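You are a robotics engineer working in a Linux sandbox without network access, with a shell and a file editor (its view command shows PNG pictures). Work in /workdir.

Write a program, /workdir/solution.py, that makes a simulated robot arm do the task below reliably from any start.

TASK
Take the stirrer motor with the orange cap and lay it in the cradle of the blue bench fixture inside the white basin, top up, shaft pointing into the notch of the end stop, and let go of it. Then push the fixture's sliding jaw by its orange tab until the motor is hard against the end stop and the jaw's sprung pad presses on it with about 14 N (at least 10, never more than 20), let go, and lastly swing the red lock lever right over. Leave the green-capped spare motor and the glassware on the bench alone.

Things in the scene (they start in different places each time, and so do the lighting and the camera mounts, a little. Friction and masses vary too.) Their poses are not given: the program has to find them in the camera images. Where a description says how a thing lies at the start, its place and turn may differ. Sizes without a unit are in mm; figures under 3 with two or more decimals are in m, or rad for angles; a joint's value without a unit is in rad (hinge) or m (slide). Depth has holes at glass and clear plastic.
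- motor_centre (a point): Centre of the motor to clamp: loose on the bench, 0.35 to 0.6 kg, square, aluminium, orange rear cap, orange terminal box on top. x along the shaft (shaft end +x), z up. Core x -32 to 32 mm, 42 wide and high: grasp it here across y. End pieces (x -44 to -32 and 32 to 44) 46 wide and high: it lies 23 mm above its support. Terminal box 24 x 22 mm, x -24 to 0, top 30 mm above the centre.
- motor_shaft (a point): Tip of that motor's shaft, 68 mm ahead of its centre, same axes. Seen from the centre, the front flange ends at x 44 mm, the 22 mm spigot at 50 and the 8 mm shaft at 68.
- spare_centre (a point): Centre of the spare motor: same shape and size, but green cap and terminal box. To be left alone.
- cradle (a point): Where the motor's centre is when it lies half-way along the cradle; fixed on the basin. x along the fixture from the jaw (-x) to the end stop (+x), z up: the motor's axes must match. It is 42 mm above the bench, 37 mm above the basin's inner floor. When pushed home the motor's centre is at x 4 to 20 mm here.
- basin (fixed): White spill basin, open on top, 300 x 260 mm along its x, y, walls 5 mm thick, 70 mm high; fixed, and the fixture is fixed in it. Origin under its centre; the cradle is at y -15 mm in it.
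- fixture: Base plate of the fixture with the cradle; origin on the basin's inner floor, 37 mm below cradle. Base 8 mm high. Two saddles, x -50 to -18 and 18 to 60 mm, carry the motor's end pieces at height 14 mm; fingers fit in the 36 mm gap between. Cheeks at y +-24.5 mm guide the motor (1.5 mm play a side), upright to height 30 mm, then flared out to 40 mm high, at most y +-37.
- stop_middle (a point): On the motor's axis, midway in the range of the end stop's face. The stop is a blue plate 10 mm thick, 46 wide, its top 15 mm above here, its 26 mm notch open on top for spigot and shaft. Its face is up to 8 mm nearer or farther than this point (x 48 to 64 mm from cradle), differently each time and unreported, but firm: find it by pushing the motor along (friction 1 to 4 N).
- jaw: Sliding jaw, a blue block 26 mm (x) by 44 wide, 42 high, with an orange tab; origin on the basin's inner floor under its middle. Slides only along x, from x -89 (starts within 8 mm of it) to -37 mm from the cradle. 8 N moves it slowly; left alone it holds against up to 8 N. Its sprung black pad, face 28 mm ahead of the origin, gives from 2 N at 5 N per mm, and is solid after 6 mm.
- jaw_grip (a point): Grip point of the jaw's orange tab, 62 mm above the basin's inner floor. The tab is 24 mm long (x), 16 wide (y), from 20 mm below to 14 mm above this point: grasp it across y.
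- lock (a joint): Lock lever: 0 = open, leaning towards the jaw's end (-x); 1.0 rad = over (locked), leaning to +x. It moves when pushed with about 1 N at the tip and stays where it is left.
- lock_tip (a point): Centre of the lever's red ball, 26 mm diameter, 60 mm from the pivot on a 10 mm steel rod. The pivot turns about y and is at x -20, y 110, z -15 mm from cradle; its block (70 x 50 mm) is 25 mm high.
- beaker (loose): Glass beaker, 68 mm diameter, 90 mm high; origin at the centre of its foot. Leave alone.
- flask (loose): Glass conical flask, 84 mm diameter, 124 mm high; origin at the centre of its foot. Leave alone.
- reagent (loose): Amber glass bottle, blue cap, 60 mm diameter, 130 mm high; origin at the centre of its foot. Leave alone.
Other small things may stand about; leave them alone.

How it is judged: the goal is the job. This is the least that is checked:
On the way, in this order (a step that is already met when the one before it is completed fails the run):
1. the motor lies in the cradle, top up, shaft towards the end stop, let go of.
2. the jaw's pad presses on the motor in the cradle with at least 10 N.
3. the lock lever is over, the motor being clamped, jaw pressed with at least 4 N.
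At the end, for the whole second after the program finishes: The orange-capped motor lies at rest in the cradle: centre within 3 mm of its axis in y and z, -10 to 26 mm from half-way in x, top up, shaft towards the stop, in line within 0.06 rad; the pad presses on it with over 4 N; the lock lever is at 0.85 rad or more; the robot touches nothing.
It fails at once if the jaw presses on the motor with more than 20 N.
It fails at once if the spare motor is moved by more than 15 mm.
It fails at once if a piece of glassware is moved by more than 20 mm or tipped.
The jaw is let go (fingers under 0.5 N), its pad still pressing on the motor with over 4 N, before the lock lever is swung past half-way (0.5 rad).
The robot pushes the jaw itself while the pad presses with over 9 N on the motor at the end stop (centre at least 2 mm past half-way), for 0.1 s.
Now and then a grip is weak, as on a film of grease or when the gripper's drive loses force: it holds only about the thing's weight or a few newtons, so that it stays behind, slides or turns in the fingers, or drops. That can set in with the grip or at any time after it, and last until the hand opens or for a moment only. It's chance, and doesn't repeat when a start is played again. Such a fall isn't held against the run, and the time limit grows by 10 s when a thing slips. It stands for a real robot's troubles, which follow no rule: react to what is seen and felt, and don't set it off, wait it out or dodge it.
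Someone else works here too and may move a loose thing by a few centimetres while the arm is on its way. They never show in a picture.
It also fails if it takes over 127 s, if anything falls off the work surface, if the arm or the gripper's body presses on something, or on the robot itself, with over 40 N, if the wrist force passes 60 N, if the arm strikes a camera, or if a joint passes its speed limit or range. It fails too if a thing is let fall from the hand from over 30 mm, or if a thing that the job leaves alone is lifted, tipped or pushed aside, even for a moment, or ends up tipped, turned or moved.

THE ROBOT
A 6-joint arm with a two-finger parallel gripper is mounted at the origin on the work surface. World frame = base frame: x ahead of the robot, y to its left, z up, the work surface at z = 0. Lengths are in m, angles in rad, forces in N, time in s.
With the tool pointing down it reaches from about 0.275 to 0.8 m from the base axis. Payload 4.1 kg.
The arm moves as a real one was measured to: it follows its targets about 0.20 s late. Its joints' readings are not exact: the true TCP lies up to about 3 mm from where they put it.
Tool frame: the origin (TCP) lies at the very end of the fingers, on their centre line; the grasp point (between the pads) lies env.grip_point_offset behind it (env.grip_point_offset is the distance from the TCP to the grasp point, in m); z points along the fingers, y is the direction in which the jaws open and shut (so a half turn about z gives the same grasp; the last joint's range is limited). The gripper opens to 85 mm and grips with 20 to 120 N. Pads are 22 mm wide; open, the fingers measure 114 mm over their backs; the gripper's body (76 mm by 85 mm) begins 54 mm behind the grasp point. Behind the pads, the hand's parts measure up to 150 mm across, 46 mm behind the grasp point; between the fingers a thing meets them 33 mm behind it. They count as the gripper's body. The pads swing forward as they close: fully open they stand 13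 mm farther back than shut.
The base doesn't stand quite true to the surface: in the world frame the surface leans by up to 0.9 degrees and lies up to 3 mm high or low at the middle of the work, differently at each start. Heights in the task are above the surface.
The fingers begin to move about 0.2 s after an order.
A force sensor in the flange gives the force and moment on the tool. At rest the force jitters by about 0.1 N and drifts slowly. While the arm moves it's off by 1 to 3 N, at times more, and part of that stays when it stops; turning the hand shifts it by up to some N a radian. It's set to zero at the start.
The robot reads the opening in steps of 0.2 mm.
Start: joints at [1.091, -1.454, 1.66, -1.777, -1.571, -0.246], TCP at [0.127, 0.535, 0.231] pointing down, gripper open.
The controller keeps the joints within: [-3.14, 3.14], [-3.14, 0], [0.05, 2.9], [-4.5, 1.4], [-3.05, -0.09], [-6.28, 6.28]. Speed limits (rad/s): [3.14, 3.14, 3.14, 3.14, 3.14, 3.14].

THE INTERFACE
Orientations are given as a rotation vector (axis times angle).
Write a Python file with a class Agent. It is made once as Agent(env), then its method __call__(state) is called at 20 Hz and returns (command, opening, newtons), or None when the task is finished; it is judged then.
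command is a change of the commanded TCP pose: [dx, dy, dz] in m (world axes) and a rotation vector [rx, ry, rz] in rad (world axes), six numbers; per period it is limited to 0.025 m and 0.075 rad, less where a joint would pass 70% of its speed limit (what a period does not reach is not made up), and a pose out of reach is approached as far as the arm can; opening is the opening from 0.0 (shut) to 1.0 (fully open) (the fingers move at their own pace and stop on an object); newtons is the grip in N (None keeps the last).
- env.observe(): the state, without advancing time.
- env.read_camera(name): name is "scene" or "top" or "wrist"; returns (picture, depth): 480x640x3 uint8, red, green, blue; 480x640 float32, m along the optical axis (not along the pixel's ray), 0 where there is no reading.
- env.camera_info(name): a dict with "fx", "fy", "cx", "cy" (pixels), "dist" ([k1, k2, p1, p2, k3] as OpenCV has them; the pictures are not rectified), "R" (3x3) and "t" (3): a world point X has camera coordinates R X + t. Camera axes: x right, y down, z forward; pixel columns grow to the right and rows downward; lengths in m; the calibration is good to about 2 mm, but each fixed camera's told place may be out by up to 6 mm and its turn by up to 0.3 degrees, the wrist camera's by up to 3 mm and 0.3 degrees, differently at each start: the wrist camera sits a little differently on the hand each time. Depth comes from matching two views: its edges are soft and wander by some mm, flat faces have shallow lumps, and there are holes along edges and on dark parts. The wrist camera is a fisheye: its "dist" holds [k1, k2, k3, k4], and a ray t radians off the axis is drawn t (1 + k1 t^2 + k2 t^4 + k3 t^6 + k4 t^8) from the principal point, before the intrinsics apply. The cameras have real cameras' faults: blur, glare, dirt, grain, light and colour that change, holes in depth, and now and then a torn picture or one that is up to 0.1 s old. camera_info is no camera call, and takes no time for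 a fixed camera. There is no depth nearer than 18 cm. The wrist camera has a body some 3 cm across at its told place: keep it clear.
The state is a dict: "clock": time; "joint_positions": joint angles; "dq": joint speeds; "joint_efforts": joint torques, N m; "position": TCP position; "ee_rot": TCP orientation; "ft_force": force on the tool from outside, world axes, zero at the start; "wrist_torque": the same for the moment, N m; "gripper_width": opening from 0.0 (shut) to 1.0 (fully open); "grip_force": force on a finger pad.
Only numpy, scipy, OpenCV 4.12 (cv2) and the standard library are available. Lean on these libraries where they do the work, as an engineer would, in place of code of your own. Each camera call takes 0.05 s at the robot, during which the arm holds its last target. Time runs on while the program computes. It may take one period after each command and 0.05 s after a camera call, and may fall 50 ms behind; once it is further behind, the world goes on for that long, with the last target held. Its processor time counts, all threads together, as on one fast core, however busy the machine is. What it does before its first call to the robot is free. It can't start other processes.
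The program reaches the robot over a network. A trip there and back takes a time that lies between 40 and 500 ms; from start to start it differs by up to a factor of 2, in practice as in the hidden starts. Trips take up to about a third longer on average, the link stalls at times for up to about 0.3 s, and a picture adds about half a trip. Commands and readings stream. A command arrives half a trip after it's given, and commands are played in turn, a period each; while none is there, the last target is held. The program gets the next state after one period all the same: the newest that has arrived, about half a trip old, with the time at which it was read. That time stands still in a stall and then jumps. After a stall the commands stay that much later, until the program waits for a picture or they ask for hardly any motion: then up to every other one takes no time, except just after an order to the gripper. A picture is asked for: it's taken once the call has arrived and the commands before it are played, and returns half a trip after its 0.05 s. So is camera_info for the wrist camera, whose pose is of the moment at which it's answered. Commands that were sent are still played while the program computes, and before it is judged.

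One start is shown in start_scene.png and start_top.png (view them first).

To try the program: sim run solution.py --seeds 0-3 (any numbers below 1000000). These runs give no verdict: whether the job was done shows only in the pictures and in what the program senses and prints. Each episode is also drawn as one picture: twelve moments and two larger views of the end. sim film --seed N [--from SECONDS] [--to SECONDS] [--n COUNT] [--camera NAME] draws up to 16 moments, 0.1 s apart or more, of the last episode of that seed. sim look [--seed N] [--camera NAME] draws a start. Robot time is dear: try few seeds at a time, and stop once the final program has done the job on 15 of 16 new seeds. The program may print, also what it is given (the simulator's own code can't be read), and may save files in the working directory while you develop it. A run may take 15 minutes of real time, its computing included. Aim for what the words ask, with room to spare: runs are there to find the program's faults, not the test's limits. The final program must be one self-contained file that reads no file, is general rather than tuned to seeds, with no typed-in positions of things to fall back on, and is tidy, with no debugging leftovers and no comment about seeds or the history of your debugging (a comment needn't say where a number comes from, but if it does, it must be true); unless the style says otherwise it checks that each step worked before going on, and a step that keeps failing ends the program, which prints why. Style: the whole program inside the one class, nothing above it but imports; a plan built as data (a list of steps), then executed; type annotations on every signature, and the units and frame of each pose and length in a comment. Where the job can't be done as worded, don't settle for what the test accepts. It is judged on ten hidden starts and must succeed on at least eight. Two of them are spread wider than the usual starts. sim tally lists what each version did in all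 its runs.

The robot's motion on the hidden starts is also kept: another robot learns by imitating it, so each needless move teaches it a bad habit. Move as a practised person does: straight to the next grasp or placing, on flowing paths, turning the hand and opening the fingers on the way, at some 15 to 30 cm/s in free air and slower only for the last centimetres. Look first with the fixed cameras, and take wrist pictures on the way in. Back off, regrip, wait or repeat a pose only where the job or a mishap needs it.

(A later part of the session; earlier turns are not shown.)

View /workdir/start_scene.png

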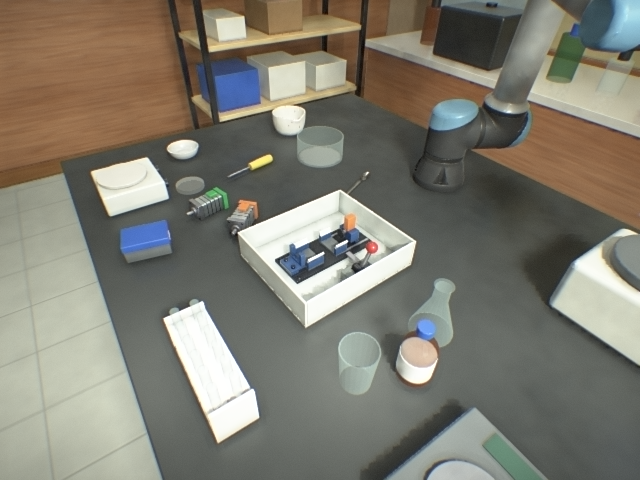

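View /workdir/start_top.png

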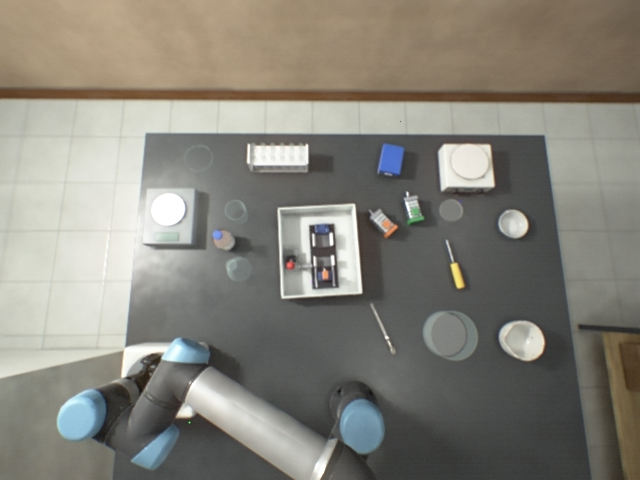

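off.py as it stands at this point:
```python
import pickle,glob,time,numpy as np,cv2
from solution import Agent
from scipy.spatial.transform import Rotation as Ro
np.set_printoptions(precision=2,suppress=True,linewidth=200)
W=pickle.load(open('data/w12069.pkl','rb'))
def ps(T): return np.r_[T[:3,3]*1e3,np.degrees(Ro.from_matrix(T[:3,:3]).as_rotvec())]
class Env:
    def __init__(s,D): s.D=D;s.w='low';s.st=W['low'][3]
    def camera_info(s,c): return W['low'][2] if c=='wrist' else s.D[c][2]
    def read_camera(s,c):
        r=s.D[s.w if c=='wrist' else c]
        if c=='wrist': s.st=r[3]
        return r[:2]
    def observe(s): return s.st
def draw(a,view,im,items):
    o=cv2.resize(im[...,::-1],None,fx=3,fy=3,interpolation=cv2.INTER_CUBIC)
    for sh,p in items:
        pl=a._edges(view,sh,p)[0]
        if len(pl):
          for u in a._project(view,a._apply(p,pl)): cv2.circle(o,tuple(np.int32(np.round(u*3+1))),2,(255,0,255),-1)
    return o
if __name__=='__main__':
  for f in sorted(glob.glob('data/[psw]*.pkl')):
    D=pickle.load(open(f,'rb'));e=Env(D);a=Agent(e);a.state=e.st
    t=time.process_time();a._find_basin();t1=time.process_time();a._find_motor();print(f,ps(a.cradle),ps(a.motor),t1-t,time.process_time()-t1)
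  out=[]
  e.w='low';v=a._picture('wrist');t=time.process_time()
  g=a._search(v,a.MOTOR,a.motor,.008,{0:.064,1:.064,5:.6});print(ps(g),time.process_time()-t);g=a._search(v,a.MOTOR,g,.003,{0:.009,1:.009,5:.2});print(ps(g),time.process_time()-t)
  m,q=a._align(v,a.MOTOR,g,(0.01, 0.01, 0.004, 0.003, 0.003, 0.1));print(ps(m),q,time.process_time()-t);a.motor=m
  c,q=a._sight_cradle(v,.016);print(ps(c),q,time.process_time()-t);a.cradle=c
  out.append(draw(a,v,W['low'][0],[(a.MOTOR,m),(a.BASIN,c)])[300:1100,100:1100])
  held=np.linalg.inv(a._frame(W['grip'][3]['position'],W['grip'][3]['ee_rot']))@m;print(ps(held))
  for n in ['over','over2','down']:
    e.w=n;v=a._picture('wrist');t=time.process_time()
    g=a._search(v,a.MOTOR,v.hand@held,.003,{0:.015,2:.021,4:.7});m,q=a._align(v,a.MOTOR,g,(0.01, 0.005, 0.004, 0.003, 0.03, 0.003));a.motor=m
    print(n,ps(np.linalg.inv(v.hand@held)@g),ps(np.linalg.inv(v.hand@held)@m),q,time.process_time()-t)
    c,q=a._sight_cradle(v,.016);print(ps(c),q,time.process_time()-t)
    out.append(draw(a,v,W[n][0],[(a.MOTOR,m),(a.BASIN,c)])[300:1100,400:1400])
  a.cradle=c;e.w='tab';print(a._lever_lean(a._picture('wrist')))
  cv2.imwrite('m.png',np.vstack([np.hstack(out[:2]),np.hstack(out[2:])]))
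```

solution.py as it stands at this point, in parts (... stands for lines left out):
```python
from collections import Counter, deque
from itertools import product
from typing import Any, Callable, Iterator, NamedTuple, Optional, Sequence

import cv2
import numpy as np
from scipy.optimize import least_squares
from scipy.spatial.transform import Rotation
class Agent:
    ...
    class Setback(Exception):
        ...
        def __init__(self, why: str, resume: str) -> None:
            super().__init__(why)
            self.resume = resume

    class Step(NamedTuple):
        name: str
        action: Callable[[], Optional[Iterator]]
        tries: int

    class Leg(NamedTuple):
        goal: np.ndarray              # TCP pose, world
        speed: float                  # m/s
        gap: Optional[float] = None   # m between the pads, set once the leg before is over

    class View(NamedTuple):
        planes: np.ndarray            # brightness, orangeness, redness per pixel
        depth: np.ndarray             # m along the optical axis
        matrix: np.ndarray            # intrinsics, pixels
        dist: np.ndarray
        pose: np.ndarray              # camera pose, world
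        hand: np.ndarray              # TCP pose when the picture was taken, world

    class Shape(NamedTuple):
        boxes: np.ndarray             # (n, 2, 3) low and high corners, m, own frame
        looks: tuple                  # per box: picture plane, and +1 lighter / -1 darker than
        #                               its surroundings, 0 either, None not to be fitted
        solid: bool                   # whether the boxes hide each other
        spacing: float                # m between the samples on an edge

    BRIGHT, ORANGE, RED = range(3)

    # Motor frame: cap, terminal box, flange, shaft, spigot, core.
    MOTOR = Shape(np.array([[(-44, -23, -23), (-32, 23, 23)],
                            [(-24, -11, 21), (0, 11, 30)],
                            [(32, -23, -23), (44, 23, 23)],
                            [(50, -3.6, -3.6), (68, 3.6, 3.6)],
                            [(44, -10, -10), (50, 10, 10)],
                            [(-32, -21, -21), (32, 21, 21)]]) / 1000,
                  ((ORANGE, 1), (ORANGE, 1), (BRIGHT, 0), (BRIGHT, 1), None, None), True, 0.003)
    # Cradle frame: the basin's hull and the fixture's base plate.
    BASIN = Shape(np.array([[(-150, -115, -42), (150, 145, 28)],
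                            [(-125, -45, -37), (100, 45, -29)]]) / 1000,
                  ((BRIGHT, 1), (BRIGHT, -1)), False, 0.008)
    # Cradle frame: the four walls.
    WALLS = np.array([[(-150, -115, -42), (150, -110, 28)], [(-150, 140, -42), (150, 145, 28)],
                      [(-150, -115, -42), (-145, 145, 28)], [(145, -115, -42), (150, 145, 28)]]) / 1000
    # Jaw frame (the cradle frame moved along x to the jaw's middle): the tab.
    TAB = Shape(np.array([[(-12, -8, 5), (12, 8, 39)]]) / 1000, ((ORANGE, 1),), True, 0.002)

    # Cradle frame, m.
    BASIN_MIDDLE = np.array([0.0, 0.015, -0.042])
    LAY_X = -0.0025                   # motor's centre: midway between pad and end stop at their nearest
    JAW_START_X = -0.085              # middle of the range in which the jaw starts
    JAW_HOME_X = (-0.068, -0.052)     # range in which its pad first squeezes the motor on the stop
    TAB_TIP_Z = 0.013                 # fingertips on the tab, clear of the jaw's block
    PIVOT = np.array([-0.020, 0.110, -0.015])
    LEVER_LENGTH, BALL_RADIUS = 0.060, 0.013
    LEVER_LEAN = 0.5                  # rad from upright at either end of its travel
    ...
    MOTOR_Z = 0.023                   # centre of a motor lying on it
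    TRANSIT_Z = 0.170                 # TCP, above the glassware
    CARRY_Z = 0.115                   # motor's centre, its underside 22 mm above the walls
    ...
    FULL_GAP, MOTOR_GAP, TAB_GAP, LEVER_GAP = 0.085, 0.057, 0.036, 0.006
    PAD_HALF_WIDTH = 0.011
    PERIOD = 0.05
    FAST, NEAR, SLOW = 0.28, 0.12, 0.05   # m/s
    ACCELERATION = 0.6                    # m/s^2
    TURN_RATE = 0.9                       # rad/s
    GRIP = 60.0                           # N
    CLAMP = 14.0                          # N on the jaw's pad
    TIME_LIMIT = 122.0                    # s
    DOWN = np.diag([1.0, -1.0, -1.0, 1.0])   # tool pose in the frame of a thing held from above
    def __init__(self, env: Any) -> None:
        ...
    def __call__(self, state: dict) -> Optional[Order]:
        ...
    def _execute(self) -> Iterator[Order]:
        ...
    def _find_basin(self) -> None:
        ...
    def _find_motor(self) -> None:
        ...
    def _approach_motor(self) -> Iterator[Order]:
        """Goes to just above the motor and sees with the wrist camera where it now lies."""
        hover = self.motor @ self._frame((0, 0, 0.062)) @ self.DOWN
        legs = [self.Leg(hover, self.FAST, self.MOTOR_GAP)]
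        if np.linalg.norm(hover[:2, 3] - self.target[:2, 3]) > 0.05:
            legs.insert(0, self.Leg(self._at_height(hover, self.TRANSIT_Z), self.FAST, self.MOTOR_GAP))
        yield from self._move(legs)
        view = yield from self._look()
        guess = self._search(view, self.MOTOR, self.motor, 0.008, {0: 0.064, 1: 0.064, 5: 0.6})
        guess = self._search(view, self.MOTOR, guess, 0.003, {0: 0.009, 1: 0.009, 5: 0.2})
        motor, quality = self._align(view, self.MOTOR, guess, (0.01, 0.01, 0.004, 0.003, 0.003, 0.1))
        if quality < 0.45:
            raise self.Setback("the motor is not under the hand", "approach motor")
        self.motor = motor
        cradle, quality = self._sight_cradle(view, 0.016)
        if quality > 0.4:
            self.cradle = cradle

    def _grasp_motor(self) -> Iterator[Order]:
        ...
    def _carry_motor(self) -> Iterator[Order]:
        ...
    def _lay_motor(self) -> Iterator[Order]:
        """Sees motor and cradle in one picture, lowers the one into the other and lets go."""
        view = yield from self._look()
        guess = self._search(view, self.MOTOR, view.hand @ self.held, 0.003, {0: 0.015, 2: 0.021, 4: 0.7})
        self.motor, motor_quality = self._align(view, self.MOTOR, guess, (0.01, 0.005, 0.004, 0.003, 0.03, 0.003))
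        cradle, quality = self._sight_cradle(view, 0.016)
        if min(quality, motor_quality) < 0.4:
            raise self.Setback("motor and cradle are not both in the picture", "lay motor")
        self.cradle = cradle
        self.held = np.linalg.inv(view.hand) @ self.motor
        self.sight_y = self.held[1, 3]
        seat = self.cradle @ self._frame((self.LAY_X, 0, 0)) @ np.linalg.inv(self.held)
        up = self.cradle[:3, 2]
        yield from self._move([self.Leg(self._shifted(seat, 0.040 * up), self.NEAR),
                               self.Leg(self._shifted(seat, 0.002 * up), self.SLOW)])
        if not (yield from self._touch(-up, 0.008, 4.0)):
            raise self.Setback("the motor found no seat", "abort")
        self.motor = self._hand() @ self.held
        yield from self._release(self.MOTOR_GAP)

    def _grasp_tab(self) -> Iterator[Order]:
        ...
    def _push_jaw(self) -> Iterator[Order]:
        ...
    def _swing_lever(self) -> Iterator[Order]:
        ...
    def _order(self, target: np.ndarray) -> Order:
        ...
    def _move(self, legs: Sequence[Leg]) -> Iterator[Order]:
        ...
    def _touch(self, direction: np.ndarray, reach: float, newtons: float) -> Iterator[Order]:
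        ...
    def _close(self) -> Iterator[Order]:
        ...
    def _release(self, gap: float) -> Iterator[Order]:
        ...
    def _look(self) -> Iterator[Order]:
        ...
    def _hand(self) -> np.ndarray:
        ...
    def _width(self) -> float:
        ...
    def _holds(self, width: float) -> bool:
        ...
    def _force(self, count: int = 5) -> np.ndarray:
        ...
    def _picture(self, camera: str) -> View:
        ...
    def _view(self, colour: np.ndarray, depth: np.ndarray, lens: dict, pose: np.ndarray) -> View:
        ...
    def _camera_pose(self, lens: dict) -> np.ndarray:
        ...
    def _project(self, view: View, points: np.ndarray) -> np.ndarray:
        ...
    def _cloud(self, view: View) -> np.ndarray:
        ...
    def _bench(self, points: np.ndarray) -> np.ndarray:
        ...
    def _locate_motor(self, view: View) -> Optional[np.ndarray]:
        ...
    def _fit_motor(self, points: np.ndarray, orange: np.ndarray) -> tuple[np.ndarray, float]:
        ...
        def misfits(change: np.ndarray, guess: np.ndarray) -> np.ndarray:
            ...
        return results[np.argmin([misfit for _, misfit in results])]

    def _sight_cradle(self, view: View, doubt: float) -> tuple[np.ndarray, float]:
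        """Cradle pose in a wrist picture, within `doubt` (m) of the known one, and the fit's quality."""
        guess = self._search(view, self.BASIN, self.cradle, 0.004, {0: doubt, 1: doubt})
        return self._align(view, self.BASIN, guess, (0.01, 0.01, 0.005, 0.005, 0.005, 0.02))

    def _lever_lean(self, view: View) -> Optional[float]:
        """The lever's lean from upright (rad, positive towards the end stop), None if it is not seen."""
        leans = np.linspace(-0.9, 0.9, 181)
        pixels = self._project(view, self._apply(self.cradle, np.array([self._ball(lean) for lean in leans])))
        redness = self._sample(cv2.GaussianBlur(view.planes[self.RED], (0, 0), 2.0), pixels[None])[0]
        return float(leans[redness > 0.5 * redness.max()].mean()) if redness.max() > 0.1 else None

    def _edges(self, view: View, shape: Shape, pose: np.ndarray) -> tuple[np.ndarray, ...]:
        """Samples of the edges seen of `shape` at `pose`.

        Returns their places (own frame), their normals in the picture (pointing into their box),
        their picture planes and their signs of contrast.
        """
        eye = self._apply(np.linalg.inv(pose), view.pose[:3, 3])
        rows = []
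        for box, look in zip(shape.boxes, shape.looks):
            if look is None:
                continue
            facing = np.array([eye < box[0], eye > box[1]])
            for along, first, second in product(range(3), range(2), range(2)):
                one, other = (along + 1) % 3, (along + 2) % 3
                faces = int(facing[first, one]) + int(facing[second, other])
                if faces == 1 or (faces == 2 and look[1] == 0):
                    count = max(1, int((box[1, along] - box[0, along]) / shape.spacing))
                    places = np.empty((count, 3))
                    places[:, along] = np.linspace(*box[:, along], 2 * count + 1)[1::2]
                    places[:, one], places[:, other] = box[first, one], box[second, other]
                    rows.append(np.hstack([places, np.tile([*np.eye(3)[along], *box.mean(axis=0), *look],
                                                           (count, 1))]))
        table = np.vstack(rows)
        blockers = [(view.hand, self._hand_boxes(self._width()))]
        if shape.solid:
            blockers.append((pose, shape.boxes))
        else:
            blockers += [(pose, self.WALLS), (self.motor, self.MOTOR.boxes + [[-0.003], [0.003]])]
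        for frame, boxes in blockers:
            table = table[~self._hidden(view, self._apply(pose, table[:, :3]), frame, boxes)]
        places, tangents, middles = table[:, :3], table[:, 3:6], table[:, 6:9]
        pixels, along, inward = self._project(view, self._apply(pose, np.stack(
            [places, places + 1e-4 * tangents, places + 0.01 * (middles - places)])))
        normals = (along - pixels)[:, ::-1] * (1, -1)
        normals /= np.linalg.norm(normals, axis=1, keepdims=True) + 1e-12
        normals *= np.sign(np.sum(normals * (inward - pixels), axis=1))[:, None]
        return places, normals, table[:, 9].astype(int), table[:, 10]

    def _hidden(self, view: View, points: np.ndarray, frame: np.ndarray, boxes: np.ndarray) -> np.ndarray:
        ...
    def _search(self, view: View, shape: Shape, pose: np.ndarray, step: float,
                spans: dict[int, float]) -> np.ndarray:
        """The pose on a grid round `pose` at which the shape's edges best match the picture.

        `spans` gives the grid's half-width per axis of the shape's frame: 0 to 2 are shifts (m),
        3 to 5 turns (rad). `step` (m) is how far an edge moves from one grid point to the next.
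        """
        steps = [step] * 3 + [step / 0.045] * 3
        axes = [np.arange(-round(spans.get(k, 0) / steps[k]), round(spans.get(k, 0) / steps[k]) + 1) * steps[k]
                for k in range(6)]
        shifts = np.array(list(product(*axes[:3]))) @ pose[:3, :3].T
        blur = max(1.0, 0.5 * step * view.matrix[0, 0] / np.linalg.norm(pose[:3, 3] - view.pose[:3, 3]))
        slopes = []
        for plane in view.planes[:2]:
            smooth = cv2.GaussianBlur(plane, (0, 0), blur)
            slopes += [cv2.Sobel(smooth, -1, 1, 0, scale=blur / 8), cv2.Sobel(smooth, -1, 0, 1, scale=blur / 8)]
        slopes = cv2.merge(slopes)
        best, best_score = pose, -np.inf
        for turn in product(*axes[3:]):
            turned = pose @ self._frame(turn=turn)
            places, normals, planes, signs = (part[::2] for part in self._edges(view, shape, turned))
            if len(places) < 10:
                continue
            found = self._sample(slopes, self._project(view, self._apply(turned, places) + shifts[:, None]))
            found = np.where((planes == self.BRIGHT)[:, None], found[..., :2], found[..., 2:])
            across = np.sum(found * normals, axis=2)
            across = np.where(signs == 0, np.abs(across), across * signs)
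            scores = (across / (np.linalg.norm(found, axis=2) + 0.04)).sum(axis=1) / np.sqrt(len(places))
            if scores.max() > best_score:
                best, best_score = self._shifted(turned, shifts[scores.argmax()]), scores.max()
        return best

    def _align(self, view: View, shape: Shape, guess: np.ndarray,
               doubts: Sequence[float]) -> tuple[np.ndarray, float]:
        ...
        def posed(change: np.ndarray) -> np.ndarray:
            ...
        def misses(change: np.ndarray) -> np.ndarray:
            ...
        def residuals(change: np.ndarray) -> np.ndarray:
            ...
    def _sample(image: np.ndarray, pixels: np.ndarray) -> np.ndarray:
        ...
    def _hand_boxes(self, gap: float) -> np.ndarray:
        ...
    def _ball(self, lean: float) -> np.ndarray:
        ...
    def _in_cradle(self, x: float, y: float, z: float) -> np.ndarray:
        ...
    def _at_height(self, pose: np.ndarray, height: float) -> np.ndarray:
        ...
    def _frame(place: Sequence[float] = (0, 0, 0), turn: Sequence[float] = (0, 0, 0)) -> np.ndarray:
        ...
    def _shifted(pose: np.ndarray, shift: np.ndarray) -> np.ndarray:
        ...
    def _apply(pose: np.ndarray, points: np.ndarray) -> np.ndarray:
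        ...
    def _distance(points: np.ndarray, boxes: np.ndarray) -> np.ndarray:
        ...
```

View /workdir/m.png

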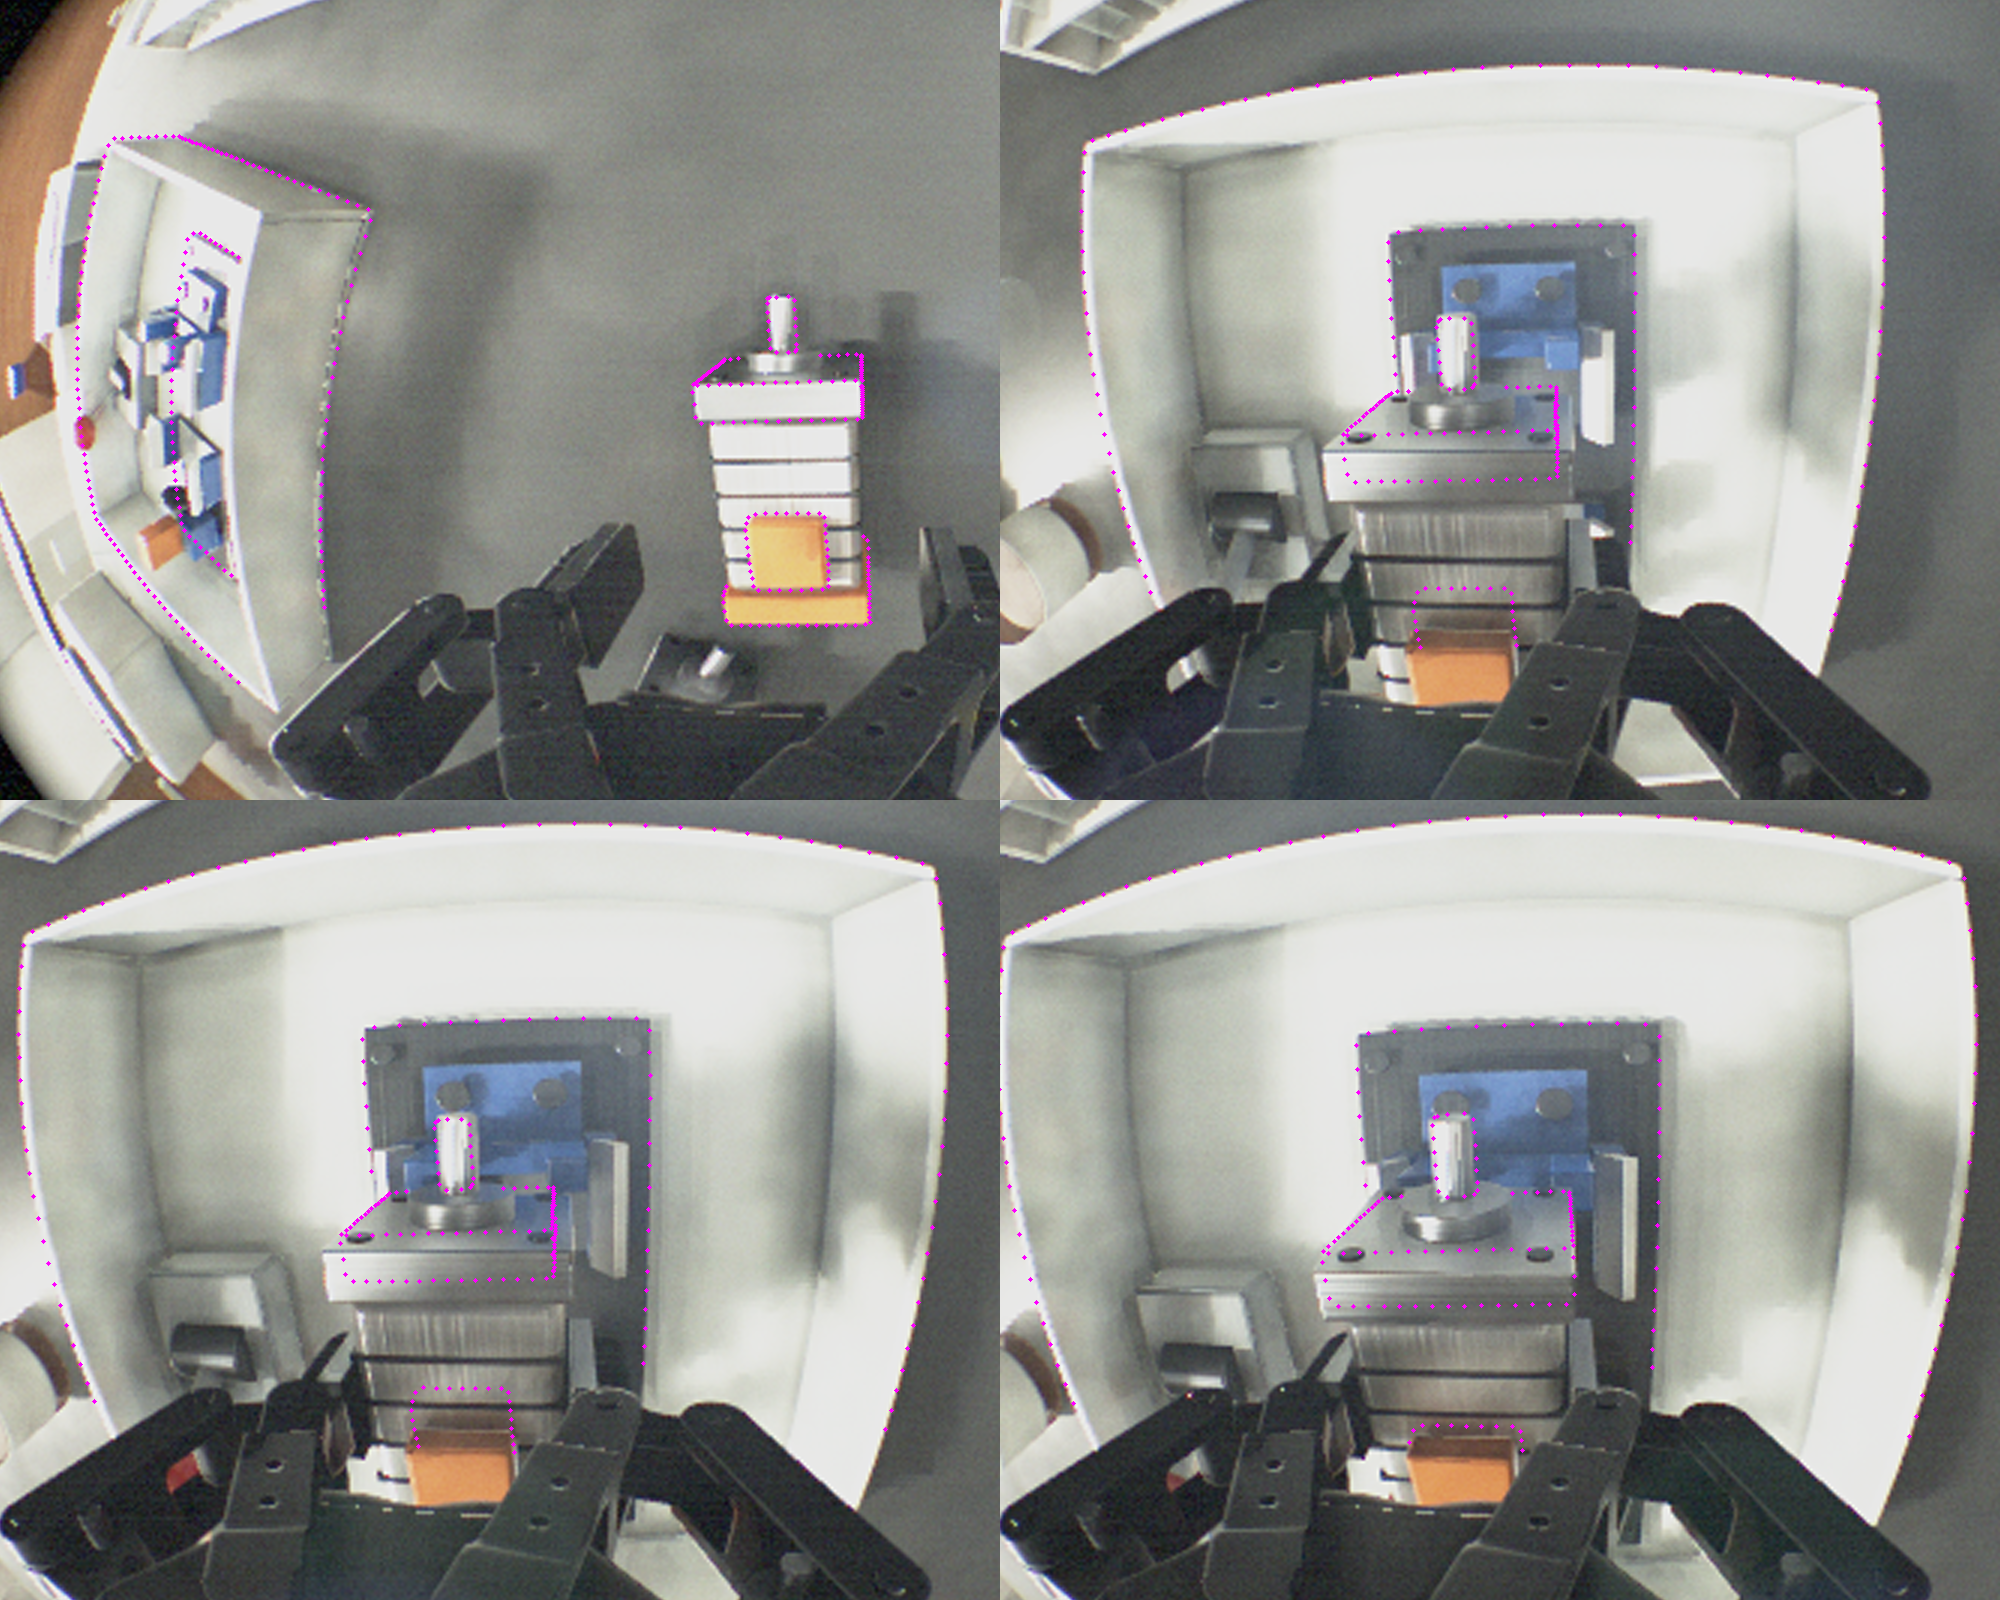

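```bash
cd /workdir; python3 - <<'E'
s=open('solution.py').read()
def rep(a,b):
    global s
    assert s.count(a)==1,(s.count(a),a); s=s.replace(a,b)
rep("spacing: float                # m between the samples on an edge","spacing: float                # pixels between the samples on an edge")
rep("# Motor frame: cap, terminal box, flange, shaft, spigot, core.","# Motor frame: cap, terminal box, flange, shaft, spigot, core, the core's four dark bands.")
rep("""[(-32, -21, -21), (32, 21, 21)]]) / 1000,
                  ((ORANGE, 1), (ORANGE, 1), (BRIGHT, 0), (BRIGHT, 1), None, None), True, 0.003)""",
"""[(-32, -21, -21), (32, 21, 21)],
                            *([(x - 0.8, -21, -21), (x + 0.8, 21, 21)] for x in (-18, -6, 6, 18))]) / 1000,
                  ((ORANGE, 1), (ORANGE, 1), (BRIGHT, 0), (BRIGHT, 1), None, None, *[(BRIGHT, -1)] * 4), True, 4.0)""")
rep("False, 0.008)","False, 6.0)")
rep("True, 0.002)","True, 2.0)")
a=s.index("        eye = self._apply(np.linalg.inv(pose), view.pose[:3, 3])\n        rows");b=s.index("        blockers = [(view.hand")
s=s[:a]+'''        eye = self._apply(np.linalg.inv(pose), view.pose[:3, 3])
        fitted = [look is not None for look in shape.looks]
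        boxes, looks = shape.boxes[fitted], np.array([look for look in shape.looks if look])
        ends = boxes[:, self.BOX_EDGES, np.arange(3)]                 # box, edge, end, axis
        facing = np.stack([eye < boxes[:, 0], eye > boxes[:, 1]], axis=1)[:, self.BOX_EDGES[:, 0], np.arange(3)]
        faces = np.sum(facing & (self.BOX_EDGES[:, 0] == self.BOX_EDGES[:, 1]), axis=2)
        box, edge = np.nonzero((faces == 1) | ((faces == 2) & (looks[:, 1:] == 0)))
        first, last = ends[box, edge].transpose(1, 0, 2)
        angles = np.arctan2(np.linalg.norm(np.cross(first - eye, last - eye), axis=1),
                            np.sum((first - eye) * (last - eye), axis=1))
        counts = (angles * view.matrix[0, 0] / shape.spacing).astype(int)
        table = np.repeat(np.hstack([first, last - first, boxes.mean(axis=1)[box], looks[box]]), counts, axis=0)
        table[:, :3] += table[:, 3:6] * np.concatenate([(np.arange(n) + 0.5) / max(n, 1) for n in counts])[:, None]
'''+s[b:]
rep("places + 1e-4 * tangents","places + 0.01 * tangents")
rep("    BRIGHT, ORANGE, RED = range(3)\n","""    BRIGHT, ORANGE, RED = range(3)
    # The twelve edges of a box, as pairs of corners (0 low, 1 high, per axis).
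    BOX_EDGES = np.array([pair for pair in combinations(product(range(2), repeat=3), 2)
                          if np.abs(np.subtract(*pair)).sum() == 1])
""")
rep("import product","import combinations, product")
rep("""spans: dict[int, float]) -> np.ndarray:
        \"\"\"The pose on a grid round `pose` at which the shape's edges best match the picture.""","""spans: dict[int, float]) -> list[np.ndarray]:
        \"\"\"Poses on a grid round `pose` at which the shape's edges match the picture, best first.""")
rep("        best, best_score = pose, -np.inf\n        for turn","        poses, merits = [pose], [-np.inf]\n        for turn")
rep("""            if scores.max() > best_score:
                best, best_score = self._shifted(turned, shifts[scores.argmax()]), scores.max()
        return best
""","""            poses.append(self._shifted(turned, shifts[scores.argmax()]))
            merits.append(scores.max())
        return [poses[k] for k in np.argsort(merits)[::-1]]
""")
rep("{0: doubt, 1: doubt})","{0: doubt, 1: doubt})[0]")
open('solution.py','w').write(s)
s=open('off.py').read()
rep("5:.6})","5:.6})[0]");rep("5:.2})","5:.2})[0]")
rep("print(ps(held))","held[:3,:3]=a.DOWN[:3,:3];held[1,3]=0;print(ps(held))")
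rep("g=a._search(v,a.MOTOR,v.hand@held,.003,{0:.015,2:.021,4:.7});","""
    for g in a._search(v,a.MOTOR,v.hand@held,.003,{0:.015,1:.003,2:.021,4:.7})[:4]:
      print('   wide',ps(np.linalg.inv(v.hand@held)@g),end='');m,q=a._align(v,a.MOTOR,g,(0.01, 0.005, 0.006, 0.003, 0.1, 0.003));print(ps(np.linalg.inv(v.hand@held)@m),q,time.process_time()-t)
    g=a._search(v,a.MOTOR,v.hand@held,.0015,{0:.003,1:.0045,2:.003})[0];""")
open('off.py','w').write(s)
E
OMP_NUM_THREADS=1 OPENBLAS_NUM_THREADS=1 python3 off.py | tail -n +7
```

View /workdir/m.png

```text
data/w12069.pkl [548.22 193.43  49.96   0.56   0.09 -11.22] [ 598.79 -149.29   26.81    0.57   -0.05   16.56] 0.3054038769999998 0.13812512900000007
[ 591.12 -151.57   26.79    0.57   -0.05   16.56] 0.0446772649999998
[ 593.99 -150.72   26.8     0.57   -0.05   16.56] 0.06643457199999991
[ 593.44 -149.7    24.72    0.57   -0.05   16.79] 0.7354838709677419 0.09559262400000001
[537.4  193.12  49.46   0.57   0.07 -10.86] 0.5483870967741935 0.12738291899999998
[ -5.64   0.   -13.61 180.     0.     0.  ]
   wide [ 3.   -3.    9.   -0.    3.82  0.  ][ 0.63 -1.46  2.1   0.    0.59  0.01] 0.6691729323308271 0.17403603300000015
   wide [ 3.   -3.    3.   -0.   -3.82  0.  ][ 0.53 -1.33  1.19  0.   -0.2   0.01] 0.708029197080292 0.2085594689999999
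   wide [ 3. -3.  6. -0. -0.  0.][ 0.58 -1.41  1.59  0.    0.17  0.01] 0.656934306569343 0.24352091600000003
   wide [-9.    3.   -3.   -0.   11.46 -0.  ][-8.74  4.55 -3.93  0.   12.01  0.  ] 0.5772357723577236 0.27567155099999985
over [ 1.5 -1.5  3.  -0.  -0.   0. ] [ 0.49 -1.31  1.39  0.    0.08  0.01] 0.6642335766423357 0.31828688399999994
[539.84 194.86  46.27   0.59   0.08 -10.51] 0.9402985074626866 0.3550302420000002
   wide [ 0.  0.  3.  0. -0.  0.][ 0.13 -1.12  0.63  0.   -0.21  0.01] 0.7293233082706767 0.16629180700000035
   wide [-3.    0.    0.   -0.    3.82  0.  ][-0.24 -0.98  0.65  0.    0.6   0.01] 0.6992481203007519 0.1957344299999999
   wide [ 3.   -3.    3.    0.   -3.82  0.  ][ 0.26 -1.21  0.41  0.   -0.86  0.01] 0.6842105263157895 0.2261580830000005
   wide [-3.    0.    3.   -0.    7.64  0.  ][-0.3  -0.92  1.38  0.    1.61  0.  ] 0.6821705426356589 0.25536834499999994
over2 [ 1.5 -1.5  3.   0.  -0.   0. ] [ 0.25 -1.18  1.02  0.    0.02  0.01] 0.7313432835820896 0.29076300200000027
[539.88 193.69  45.91   0.61   0.08 -10.44] 0.971830985915493 0.32481748899999996
   wide [ 0.   -0.    3.   -0.   -3.82  0.  ][ 0.75 -1.11  0.58  0.   -7.64  0.  ] 0.8134328358208955 0.17675535600000014
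   wide [-6.  3. -3. -0.  0. -0.][-0.92 -0.57 -0.76  0.   -6.19 -0.  ] 0.7196969696969697 0.20472615699999963
   wide [  0.    -0.     9.    -0.   -15.28  -0.  ][ -0.92  -0.9    8.08  -0.   -14.15   0.  ] 0.5853658536585366 0.23664211300000026
   wide [ 0.   -0.    0.    0.   -7.64 -0.  ][ 0.73 -1.11  0.29  0.   -7.88  0.  ] 0.8074074074074075 0.26428144399999987
down [-1.5 -0.   3.  -0.   0.  -0. ] [-0.92 -0.66  3.31  0.   -1.55  0.  ] 0.5114503816793893 0.29915467100000015
[539.54 193.45  45.75   0.62   0.09 -10.42] 0.9097222222222222 0.334627158
-0.515
```

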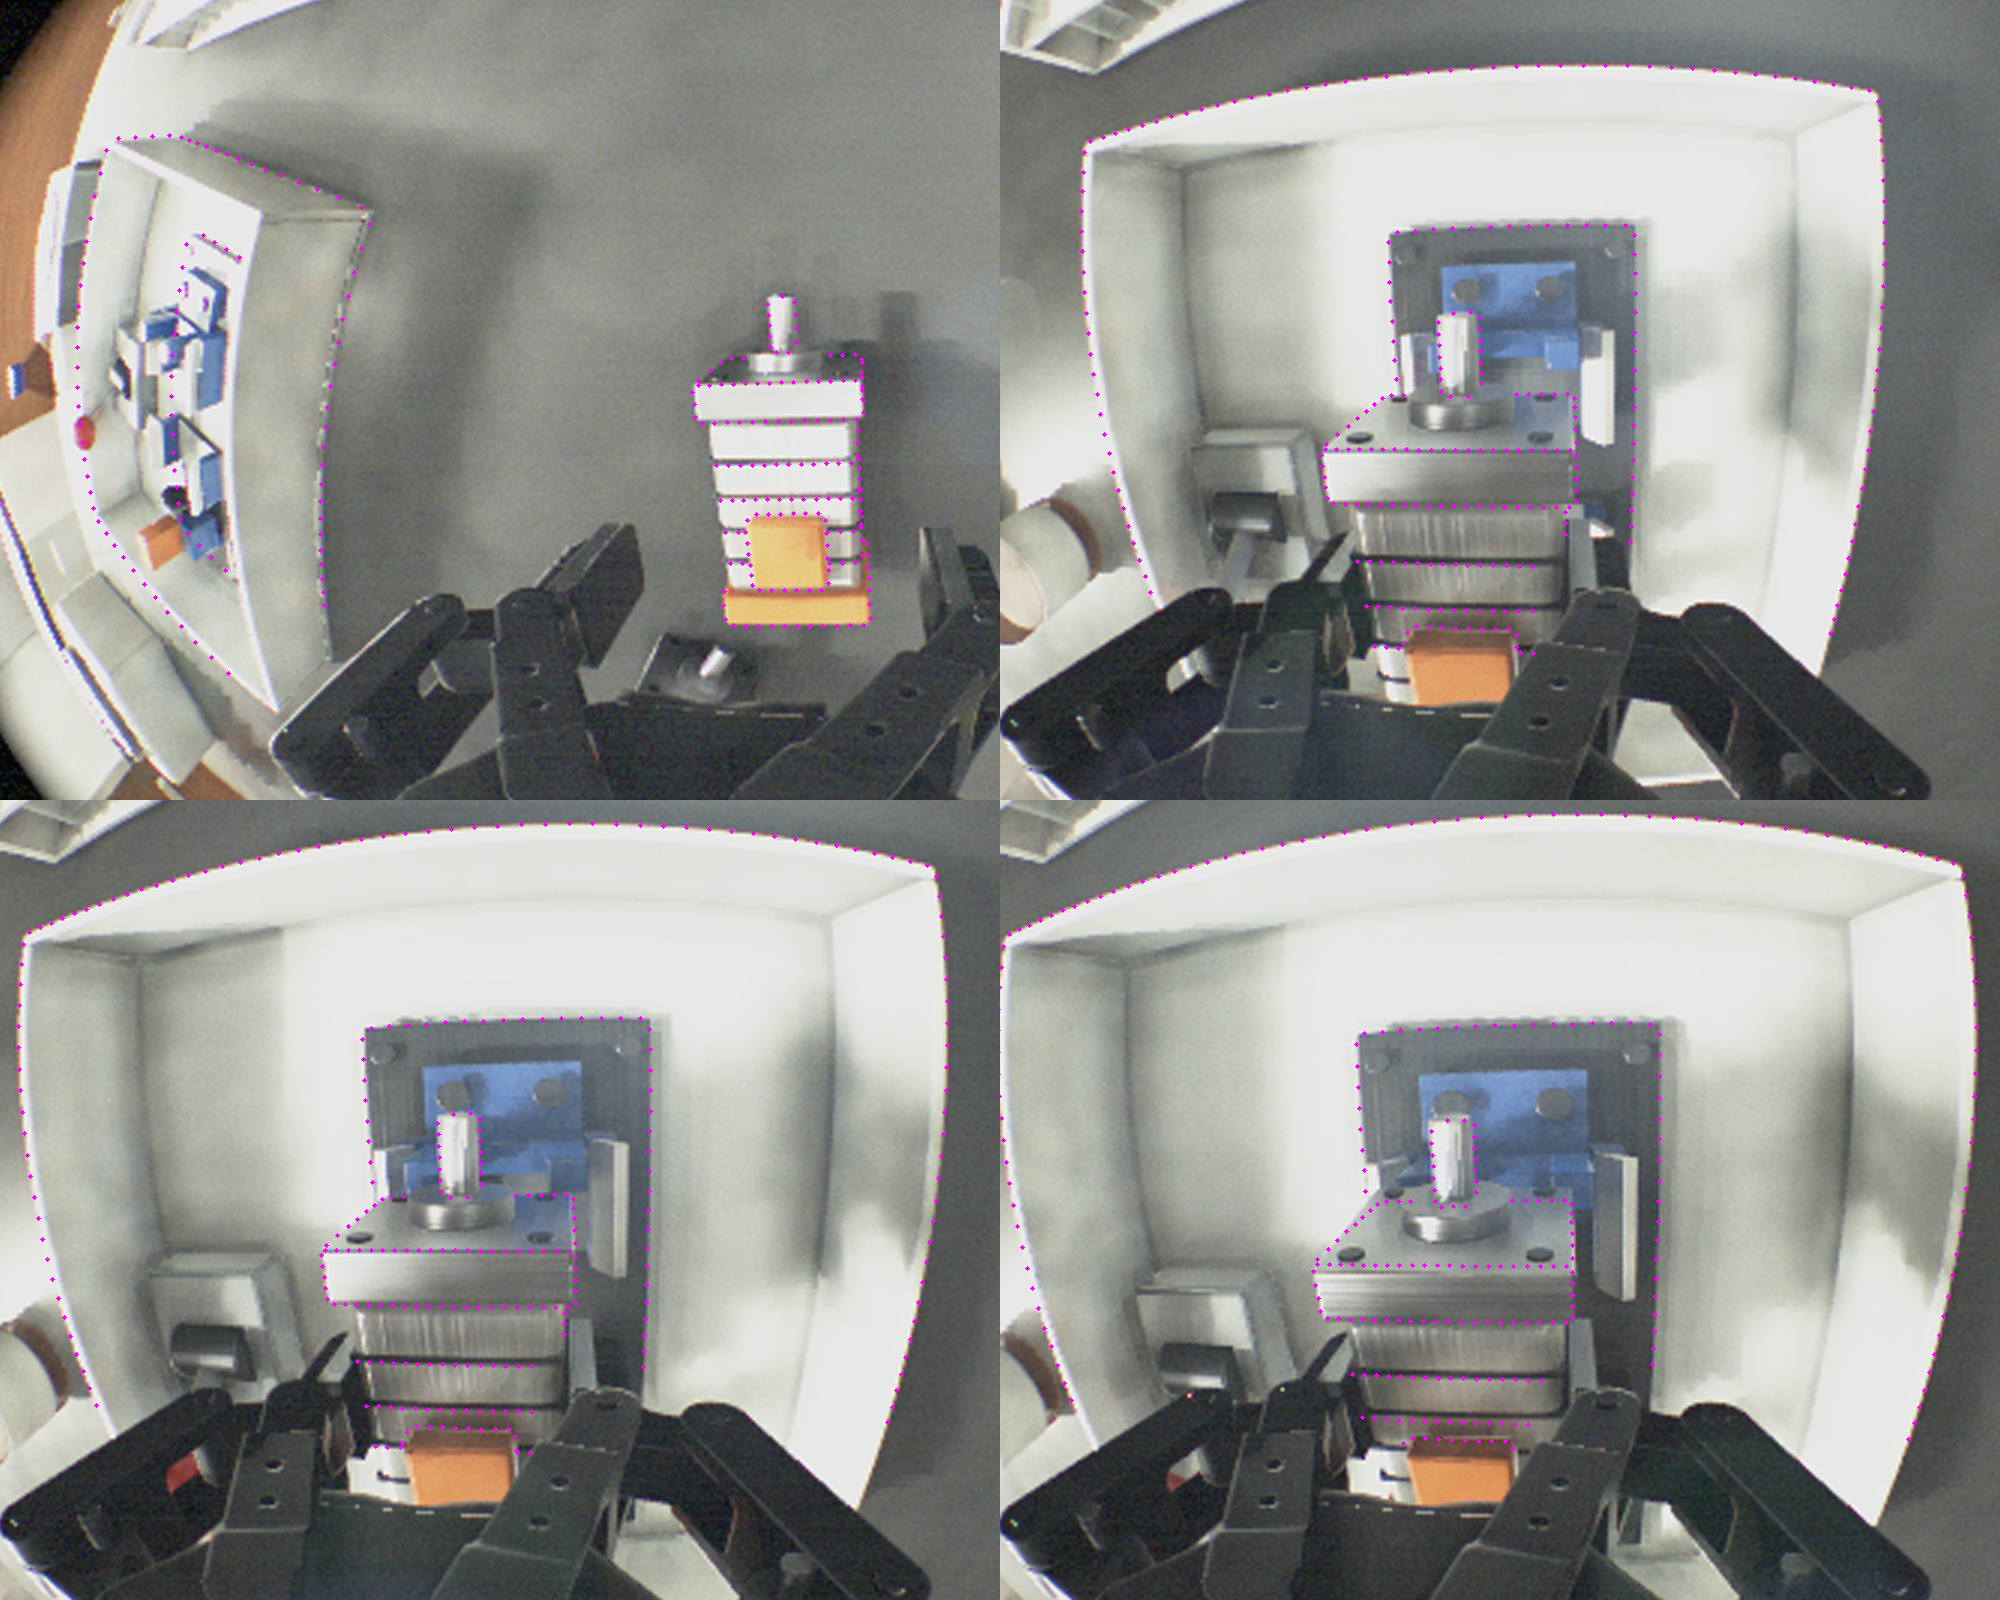

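```bash
cd /workdir; cat > ed.py <<'E'
class Ed:
    def __init__(e,f='solution.py'): e.f=f;e.s=open(f).read()
    def rep(e,a,b):
        assert e.s.count(a)==1,(e.s.count(a),a); e.s=e.s.replace(a,b)
    def between(e,a,b,t):
        i=e.s.index(a);j=e.s.index(b,i);e.s=e.s[:i]+t+e.s[j:]
    def save(e): open(e.f,'w').write(e.s)
E
python3 - <<'E'
from ed import Ed
e=Ed()
e.rep("x - 0.8, -21, -21), (x + 0.8","x - 0.6, -21, -21), (x + 0.6")
e.rep("5: 0.6})","5: 0.6})[0]");e.rep("5: 0.2})","5: 0.2})[0]")
e.between("        guess = self._search(view, self.MOTOR, view.hand @ self.held","        cradle, quality = self._sight_cradle(view, 0.016)\n        if min","        self.motor, motor_quality = self._sight_held(view)\n")
e.rep("    def _lever_lean(",'''    def _sight_held(self, view: View) -> tuple[np.ndarray, float]:
        """Pose of the motor in the fingers, where it may have slid or turned, and the fit's quality."""
        expected = view.hand @ self.held
        guess = self._search(view, self.MOTOR, expected, 0.0015, {0: 0.003, 1: 0.0045, 2: 0.003})[0]
        motor, quality = self._align(view, self.MOTOR, guess, (0.005, 0.005, 0.003, 0.003, 0.02, 0.003))
        if quality < 0.62 or np.abs((np.linalg.inv(expected) @ motor)[[0, 2], 3]).max() > 0.003:
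            spans = {0: 0.015, 1: 0.003, 2: 0.021, 4: 0.7}
            for guess in self._search(view, self.MOTOR, expected, 0.003, spans)[:4]:
                other, merit = self._align(view, self.MOTOR, guess, (0.01, 0.005, 0.006, 0.003, 0.1, 0.003))
                if merit > quality + 0.04:
                    motor, quality = other, merit
        return motor, quality

    def _lever_lean(''')
e.save()
E
cat > wrap.py <<'E'


import pickle as _pk, time as _tm, traceback as _tb
_Base = Agent
class _Env:
    def __init__(s, e, D): s.e, s.D = e, D
    def observe(s): return s.e.observe()
    def camera_info(s, c):
        i = s.e.camera_info(c); s.D['info'][c] = i; return i
    def read_camera(s, c):
        r = s.e.read_camera(c); s.D['pics'].append(dict(cam=c, im=r[0], d=r[1] if c != 'wrist' else None, st=s.e.observe(), fits=[], step=s.D['step'])); return r
class Agent(_Base):
    def __init__(s, env):
        s.D = dict(info={}, pics=[], log=[], step='')
        super().__init__(_Env(env, s.D))
        def named(st):
            def f():
                s.D['step'] = st.name; return st.action()
            return st._replace(action=f)
        s.plan[:] = [named(st) for st in s.plan]
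    def _align(s, view, shape, guess, doubts):
        p, q = super()._align(view, shape, guess, doubts)
        n = [k for k in ('MOTOR', 'BASIN', 'TAB') if getattr(s, k, None) is shape][0]
        s.D['pics'][-1]['fits'].append((n, p, q, guess, s.motor, s.cradle, s.held)); return p, q
    def __call__(s, st):
        try: r = super().__call__(st)
        except Exception: print(_tb.format_exc()); r = None
        s.D['log'].append(dict(st, target=s.target, step=s.D['step'], gap=s.gap, cradle=s.cradle))
        if r is None or len(s.D['log']) % 100 == 0:
            tag = abs(int(s.D['info']['top']['t'][0] * 1e5))
            if r is None: print('tag', tag)
            if r is None or DUMP: _pk.dump(s.D, open(f'/workdir/runs/r{tag}.pkl', 'wb'))
        return r
DUMP = False
E
mkdir -p runs; cat > dev.sh <<'E'
cd /workdir; cat solution.py wrap.py $2 > dev.py; sim run dev.py --seeds $1
E
cat > lg.py <<'E'
import pickle,sys,numpy as np
np.set_printoptions(precision=1,suppress=True,linewidth=200,floatmode='fixed')
D=pickle.load(open(f'runs/r{sys.argv[1]}.pkl','rb'));C=D['log'][-1]['cradle'];I=np.linalg.inv(C)
for s in D['log'][::int(sys.argv[3]) if len(sys.argv)>3 else 1]:
    if any(k in s['step'] for k in sys.argv[2].split(',')):
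        print(f"{s['clock']:.2f}",s['step'][:9],(I@s['target'])[:3,3]*1e3,(I[:3,:3]@s['position']+I[:3,3])*1e3,I[:3,:3]@s['ft_force'],round(s['gripper_width']*85,1),round(s['grip_force']))
E
bash dev.sh 0
```

```text
seed 0: ran (30.59 s, 0.5 s of it while the program computed)
  peaks (forces smoothed over 0.04 s; joint_speed as a share of its limit): {'wrist_N': 39.5, 'joint_speed': 0.28}
  printed:
    0.52
    Done after 29.1 s.
    tag 12069
seed 0 drawn, picture: /workdir/pics/film_8_0.png
1 run
```

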